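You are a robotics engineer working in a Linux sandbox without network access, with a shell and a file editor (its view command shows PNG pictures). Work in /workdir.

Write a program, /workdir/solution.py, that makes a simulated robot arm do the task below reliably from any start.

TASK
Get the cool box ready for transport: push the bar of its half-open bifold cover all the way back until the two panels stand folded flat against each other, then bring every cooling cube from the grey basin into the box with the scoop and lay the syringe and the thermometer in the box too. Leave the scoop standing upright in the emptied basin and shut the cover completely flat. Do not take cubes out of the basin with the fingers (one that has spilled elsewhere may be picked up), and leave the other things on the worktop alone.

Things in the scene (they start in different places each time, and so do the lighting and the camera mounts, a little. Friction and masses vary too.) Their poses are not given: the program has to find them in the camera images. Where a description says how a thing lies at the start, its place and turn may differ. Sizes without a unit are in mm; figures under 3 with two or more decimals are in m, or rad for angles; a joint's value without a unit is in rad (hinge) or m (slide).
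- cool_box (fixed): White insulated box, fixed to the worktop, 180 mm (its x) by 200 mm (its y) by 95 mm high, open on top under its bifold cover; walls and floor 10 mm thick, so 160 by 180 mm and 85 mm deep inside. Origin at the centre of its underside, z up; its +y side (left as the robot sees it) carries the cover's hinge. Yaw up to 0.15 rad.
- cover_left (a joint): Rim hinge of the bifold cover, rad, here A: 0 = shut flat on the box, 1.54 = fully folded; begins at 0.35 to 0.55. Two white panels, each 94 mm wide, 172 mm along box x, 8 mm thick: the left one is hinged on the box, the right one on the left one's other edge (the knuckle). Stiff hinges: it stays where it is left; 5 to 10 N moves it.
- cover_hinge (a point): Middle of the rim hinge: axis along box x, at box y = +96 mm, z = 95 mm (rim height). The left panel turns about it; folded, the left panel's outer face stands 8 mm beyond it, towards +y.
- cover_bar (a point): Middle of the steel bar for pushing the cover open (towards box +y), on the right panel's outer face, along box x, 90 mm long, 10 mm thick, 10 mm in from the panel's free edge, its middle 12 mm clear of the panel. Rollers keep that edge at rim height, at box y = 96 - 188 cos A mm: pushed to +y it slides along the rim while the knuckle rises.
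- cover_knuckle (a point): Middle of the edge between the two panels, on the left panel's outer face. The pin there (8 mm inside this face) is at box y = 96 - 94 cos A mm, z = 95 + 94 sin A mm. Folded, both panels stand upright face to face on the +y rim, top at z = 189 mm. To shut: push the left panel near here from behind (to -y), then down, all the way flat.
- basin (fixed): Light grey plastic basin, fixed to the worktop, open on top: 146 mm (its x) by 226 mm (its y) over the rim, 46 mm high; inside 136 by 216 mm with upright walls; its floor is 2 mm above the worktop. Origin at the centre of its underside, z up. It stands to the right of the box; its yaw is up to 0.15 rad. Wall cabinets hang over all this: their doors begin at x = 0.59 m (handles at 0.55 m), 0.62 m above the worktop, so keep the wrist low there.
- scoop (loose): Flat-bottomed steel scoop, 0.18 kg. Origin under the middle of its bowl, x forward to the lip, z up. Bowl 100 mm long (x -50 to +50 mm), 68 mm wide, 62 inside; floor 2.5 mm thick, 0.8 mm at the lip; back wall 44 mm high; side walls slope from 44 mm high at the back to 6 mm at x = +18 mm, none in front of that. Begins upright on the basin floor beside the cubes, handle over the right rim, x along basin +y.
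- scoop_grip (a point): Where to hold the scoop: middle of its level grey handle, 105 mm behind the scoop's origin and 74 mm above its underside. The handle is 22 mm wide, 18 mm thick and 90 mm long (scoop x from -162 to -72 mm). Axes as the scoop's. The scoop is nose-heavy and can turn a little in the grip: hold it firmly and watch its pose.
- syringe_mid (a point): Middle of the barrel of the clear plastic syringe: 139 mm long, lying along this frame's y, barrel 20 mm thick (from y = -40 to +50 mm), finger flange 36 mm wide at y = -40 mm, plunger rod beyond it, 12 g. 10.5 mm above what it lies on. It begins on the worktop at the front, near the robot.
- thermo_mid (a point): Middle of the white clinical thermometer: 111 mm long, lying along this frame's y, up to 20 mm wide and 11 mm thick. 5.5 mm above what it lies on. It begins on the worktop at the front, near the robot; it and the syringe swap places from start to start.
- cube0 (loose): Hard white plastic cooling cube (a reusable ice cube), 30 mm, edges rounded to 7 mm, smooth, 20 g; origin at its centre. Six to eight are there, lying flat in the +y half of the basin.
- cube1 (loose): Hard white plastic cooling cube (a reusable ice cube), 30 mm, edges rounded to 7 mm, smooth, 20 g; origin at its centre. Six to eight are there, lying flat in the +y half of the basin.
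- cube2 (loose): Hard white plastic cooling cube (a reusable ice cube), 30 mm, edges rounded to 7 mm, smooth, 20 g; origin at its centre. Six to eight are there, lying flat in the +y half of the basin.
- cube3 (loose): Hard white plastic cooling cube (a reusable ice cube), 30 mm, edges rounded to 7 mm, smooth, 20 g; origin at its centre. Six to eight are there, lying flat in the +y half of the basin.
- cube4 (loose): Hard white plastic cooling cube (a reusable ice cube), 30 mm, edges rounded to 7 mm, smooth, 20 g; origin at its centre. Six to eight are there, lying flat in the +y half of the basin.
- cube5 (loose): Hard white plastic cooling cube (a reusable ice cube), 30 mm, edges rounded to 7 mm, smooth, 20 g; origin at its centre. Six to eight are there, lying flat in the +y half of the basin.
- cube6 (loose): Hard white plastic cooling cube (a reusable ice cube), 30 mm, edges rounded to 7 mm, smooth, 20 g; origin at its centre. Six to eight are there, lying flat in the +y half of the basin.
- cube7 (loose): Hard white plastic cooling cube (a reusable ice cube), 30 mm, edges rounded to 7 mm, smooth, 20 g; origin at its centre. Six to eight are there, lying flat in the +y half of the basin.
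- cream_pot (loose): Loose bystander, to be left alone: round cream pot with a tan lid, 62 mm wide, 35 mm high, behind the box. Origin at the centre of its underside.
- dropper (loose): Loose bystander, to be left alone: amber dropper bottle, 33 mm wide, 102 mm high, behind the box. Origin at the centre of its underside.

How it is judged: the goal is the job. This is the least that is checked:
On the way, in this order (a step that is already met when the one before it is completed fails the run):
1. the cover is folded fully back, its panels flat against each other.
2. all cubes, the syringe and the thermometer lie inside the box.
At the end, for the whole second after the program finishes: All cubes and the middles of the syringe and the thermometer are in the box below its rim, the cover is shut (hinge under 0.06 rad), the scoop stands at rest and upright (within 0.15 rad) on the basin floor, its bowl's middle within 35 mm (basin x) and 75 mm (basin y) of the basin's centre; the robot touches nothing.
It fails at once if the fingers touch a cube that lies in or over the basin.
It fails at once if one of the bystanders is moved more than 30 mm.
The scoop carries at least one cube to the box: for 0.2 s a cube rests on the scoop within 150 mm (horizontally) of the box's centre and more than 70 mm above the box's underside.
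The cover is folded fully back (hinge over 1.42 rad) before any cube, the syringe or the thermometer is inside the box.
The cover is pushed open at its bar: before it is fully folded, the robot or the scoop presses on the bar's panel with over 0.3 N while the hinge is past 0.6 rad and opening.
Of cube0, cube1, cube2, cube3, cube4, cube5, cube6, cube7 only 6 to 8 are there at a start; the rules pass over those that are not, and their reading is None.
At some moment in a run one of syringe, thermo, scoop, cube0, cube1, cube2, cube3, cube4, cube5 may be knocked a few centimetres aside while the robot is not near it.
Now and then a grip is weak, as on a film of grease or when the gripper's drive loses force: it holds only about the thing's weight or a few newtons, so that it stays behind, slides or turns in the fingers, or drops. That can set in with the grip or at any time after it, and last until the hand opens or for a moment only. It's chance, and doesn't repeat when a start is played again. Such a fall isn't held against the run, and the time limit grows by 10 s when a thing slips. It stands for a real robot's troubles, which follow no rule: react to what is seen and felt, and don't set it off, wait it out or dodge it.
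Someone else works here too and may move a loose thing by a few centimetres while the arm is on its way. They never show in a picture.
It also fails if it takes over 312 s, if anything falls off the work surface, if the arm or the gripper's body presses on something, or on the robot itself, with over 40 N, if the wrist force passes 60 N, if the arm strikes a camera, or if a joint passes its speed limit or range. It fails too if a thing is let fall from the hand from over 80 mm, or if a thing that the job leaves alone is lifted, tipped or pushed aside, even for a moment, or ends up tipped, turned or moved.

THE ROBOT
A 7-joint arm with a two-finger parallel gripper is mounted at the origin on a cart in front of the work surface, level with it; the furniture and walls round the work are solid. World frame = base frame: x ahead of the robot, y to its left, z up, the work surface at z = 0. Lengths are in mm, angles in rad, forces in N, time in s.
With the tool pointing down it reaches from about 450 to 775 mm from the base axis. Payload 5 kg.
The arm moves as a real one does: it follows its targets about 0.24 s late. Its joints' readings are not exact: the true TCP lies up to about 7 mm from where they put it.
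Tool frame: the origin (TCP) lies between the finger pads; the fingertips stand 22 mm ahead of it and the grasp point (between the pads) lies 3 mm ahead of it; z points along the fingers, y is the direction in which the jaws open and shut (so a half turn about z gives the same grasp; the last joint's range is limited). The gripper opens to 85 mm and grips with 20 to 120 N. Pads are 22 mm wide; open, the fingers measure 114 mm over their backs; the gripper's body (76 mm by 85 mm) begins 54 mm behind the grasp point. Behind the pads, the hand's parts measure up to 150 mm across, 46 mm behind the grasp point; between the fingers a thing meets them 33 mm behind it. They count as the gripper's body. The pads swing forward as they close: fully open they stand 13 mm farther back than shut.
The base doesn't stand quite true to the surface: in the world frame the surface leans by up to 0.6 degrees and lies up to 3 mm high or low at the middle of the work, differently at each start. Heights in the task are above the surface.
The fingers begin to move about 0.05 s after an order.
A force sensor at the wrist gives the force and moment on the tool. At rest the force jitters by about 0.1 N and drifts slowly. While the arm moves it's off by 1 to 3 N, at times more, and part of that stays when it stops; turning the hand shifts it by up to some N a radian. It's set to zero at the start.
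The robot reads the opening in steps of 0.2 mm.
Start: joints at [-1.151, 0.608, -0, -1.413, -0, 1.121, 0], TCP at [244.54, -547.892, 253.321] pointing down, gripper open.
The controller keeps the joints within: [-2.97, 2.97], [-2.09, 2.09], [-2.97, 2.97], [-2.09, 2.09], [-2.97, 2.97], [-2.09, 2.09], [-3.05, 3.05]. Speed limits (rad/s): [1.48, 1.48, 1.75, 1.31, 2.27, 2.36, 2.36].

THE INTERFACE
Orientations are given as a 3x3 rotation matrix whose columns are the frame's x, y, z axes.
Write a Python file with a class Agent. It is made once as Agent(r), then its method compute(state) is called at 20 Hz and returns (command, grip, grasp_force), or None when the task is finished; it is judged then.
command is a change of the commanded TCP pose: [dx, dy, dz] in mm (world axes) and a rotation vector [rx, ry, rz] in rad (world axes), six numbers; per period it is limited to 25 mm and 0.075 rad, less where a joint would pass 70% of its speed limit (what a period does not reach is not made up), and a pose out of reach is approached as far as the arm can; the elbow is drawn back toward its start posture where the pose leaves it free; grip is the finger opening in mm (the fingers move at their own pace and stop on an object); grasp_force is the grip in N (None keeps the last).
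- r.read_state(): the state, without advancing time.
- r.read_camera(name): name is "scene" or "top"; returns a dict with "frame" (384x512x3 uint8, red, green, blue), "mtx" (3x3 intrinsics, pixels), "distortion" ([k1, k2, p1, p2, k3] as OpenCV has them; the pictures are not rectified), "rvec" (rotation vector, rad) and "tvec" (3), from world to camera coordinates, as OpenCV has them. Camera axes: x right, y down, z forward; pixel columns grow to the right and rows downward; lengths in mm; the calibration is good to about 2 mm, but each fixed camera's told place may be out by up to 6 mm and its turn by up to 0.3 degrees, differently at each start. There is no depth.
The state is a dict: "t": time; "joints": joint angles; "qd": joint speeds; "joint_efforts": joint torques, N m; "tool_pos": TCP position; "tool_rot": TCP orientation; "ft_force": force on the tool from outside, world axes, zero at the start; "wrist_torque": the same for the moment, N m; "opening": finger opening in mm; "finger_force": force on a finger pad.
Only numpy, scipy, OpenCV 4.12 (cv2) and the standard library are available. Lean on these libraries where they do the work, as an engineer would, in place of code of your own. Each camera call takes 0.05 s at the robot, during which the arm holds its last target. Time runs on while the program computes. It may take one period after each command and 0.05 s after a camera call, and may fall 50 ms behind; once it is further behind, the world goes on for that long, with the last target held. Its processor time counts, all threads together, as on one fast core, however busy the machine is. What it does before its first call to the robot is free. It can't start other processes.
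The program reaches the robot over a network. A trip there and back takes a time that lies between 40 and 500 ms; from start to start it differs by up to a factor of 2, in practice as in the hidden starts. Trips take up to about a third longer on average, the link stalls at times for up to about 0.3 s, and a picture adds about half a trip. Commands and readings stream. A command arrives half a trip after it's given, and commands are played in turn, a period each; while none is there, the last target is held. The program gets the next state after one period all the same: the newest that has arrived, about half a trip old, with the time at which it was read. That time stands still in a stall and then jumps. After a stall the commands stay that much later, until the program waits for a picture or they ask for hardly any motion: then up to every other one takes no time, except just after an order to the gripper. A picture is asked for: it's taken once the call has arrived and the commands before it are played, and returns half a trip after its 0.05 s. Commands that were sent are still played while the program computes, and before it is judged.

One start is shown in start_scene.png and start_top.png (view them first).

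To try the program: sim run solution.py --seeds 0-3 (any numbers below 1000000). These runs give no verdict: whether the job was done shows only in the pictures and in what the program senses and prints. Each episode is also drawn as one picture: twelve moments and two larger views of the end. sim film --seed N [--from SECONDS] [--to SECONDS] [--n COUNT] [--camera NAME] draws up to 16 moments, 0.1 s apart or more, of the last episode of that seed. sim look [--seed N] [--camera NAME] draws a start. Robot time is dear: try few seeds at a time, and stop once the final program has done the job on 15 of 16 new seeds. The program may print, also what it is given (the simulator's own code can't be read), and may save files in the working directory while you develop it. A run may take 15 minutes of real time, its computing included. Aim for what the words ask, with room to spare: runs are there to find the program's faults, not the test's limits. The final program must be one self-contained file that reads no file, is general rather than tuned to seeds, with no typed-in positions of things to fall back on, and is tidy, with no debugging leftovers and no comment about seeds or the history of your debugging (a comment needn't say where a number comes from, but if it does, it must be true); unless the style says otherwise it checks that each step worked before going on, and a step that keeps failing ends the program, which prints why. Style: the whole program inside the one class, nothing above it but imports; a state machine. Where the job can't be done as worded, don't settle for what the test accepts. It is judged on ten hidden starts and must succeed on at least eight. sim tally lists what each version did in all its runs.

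View /workdir/start_scene.png

View /workdir/start_top.png

```bash
cd /workdir; ls -la; sim --help; sim run --help; sim look --help; sim film --help; nproc; python3 -c "import numpy, scipy, cv2; print(numpy.__version__, scipy.__version__, cv2.__version__)"; pip list 2>/dev/null
```

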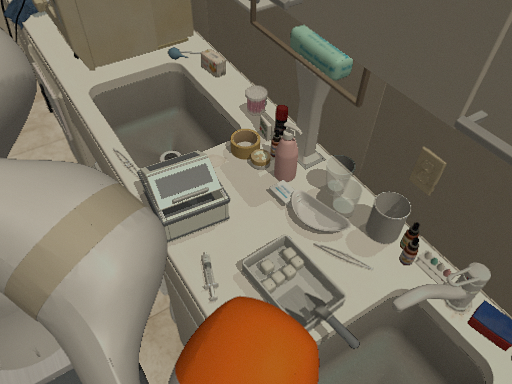

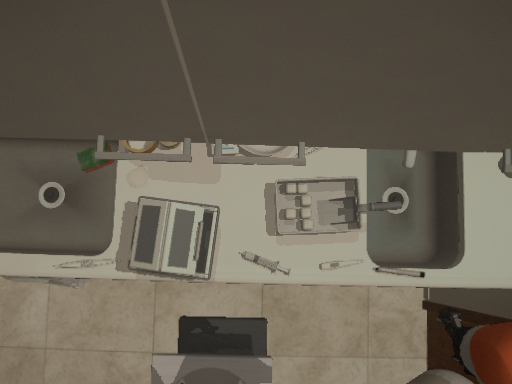

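```text
total 540
drwxr-xr-x  3 agent agent   4096 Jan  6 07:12 .
drwxr-xr-x 23 root  root    4096 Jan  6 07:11 ..
drwxr-xr-x  2 agent agent   4096 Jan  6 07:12 pics
-rw-r--r--  1 agent agent 311069 Jan  1  1970 start_scene.png
-rw-r--r--  1 agent agent 229375 Jan  1  1970 start_top.png
usage: sim [-h] {run,look,film,tally} ...

positional arguments:
  {run,look,film,tally}

options:
  -h, --help            show this help message and exit
usage: sim run [-h] [--seeds SEEDS] [--film] program

positional arguments:
  program

options:
  -h, --help     show this help message and exit
  --seeds SEEDS
  --film
usage: sim look [-h] [--seed SEED] [--camera CAMERA]

options:
  -h, --help       show this help message and exit
  --seed SEED
  --camera CAMERA
usage: sim film [-h] [--seed SEED] [--from START] [--to STOP] [--n N]
                [--camera CAMERA]

options:
  -h, --help       show this help message and exit
  --seed SEED
  --from START
  --to STOP
  --n N
  --camera CAMERA
4
2.3.5 1.16.1 4.12.0
```

```bash
cd /workdir; mkdir -p d; cat > probe.py <<'E'
import numpy as np, pickle, time, os
class Agent:
    def __init__(s,r):
        s.r=r; s.n=0
    def compute(s,st):
        s.n+=1
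        if s.n==1:
            out={'state':st}
            for c in ('scene','top'):
                t=s.r.read_state()['t']
                out[c]=s.r.read_camera(c); print(c,t,s.r.read_state()['t'])
            out['top2']=s.r.read_camera('top')
            k=len(os.listdir('/workdir/d'))
            pickle.dump(out,open('/workdir/d/p%d_%d.pkl'%(k,os.getpid()),'wb'))
            print(st)
            for c in ('scene','top'): print({k:v for k,v in out[c].items() if k!='frame'})
        return None
E
time sim run probe.py --seeds 0-1; ls d pics; sim tally
```

```text
seed 0: ran (2.14 s)
  peaks (forces smoothed over 0.04 s; joint_speed as a share of its limit): {'wrist_N': 0.04, 'joint_speed': 0.0}
  printed:
    scene 0.0 0.2083
    top 0.2083 0.4833
    {'t': 0.0, 'joints': array([-1.15101339e+00,  6.07792621e-01,  2.57019965e-05, -1.41319433e+00,
           -8.74664163e-08,  1.12056462e+00,  2.55820635e-05]), 'qd': array([-0.0014216 , -0.00077296, -0.00088141, -0.00076971,  0.00043924,
            0.00116416,  0.00010079]), 'joint_efforts': array([-1.65367397e-01, -5.82394636e+01, -4.81475008e-01,  2.38798804e+01,
           -6.43633053e-01,  1.66298238e-02,  5.09124093e-02]), 'tool_pos': array([ 244.55069151, -547.9015039 ,  253.32756386]), 'tool_rot': array([[ 4.07558187e-01, -9.13179239e-01,  3.00730329e-05],
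           [-9.13179239e-01, -4.07558188e-01, -3.15598380e-05],
           [ 4.10762997e-05, -1.45995989e-05, -9.99999999e-01]]), 'ft_force': array([0., 0., 0.]), 'wrist_torque': array([-0.0018379 , -0.00118882, -0.0027645 ]), 'finger_force': 0.0, 'opening': 85.31400000000001}
    {'mtx': array([[431.57949683,   0.        , 252.59845523],
           [  0.        , 431.57949683, 200.61782239],
           [  0.        ,   0.        ,   1.        ]]), 'distortion': array([0.04897124, 0.        , 0.        , 0.        , 0.        ]), 'rvec': array([ 2.31298922, -0.72515853,  0.24248572]), 'tvec': array([-525.06599889,  275.06620892, 1004.82546322])}
    {'mtx': array([[535.91125649,   0.        , 256.48877067],
           [  0.        , 535.91125649, 192.44237785],
           [  0.        ,   0.        ,   1.        ]]), 'distortion': array([-0.07554513,  0.        ,  0.        ,  0.        ,  0.        ]), 'rvec': array([ 2.15705564, -2.15184263,  0.13210805]), 'tvec': array([ -78.7667561 ,  607.89244044, 1380.44387499])}
seed 1: ran (1.98 s)
  peaks (forces smoothed over 0.04 s; joint_speed as a share of its limit): {'wrist_N': 0.02, 'joint_speed': 0.0}
  printed:
    scene 0.0 0.1667
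    top 0.1667 0.3917
    {'t': 0.0, 'joints': array([-1.15099711e+00,  6.07807648e-01,  3.08642577e-06, -1.41321070e+00,
            4.62108877e-06,  1.12060800e+00, -6.82622454e-06]), 'qd': array([-1.17192978e-03,  3.41505435e-05,  1.34107906e-03,  8.18906916e-04,
            7.09648829e-04,  5.28796016e-04,  5.73362386e-04]), 'joint_efforts': array([ 4.20546997e-01, -5.82619621e+01, -1.81100753e-01,  2.39122937e+01,
           -5.68519147e-01,  4.42058221e-02,  5.02689810e-02]), 'tool_pos': array([ 244.54068681, -547.88294717,  253.31265363]), 'tool_rot': array([[ 4.07583825e-01, -9.13167797e-01, -8.32187848e-06],
           [-9.13167797e-01, -4.07583825e-01,  3.31776255e-05],
           [-3.36886023e-05, -5.92339207e-06, -9.99999999e-01]]), 'ft_force': array([0., 0., 0.]), 'wrist_torque': array([ 0.00272803, -0.00624161,  0.00184665]), 'finger_force': 0.0, 'opening': 85.31400000000001}
    {'mtx': array([[431.57949683,   0.        , 252.59845523],
           [  0.        , 431.57949683, 200.61782239],
           [  0.        ,   0.        ,   1.        ]]), 'distortion': array([0.04897124, 0.        , 0.        , 0.        , 0.        ]), 'rvec': array([ 2.3197688 , -0.71642774,  0.26209674]), 'tvec': array([-546.60652924,  296.10499383,  981.55436676])}
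    {'mtx': array([[535.91125649,   0.        , 256.48877067],
           [  0.        , 535.91125649, 192.44237785],
           [  0.        ,   0.        ,   1.        ]]), 'distortion': array([-0.07554513,  0.        ,  0.        ,  0.        ,  0.        ]), 'rvec': array([ 2.15575801, -2.19695595,  0.10873051]), 'tvec': array([ -83.95698191,  575.05968654, 1391.44457079])}
2 run
d:
p0_889.pkl
p1_890.pkl

pics:
version 1, probe.py: 2 runs, on seeds 0-1; peak wrist force 0 N, highest fall 0 mm, largest shift of a thing to be left alone 0 mm
The program as it stands hasn't run.

real	0m43.292s
user	0m0.069s
sys	0m0.049s
```

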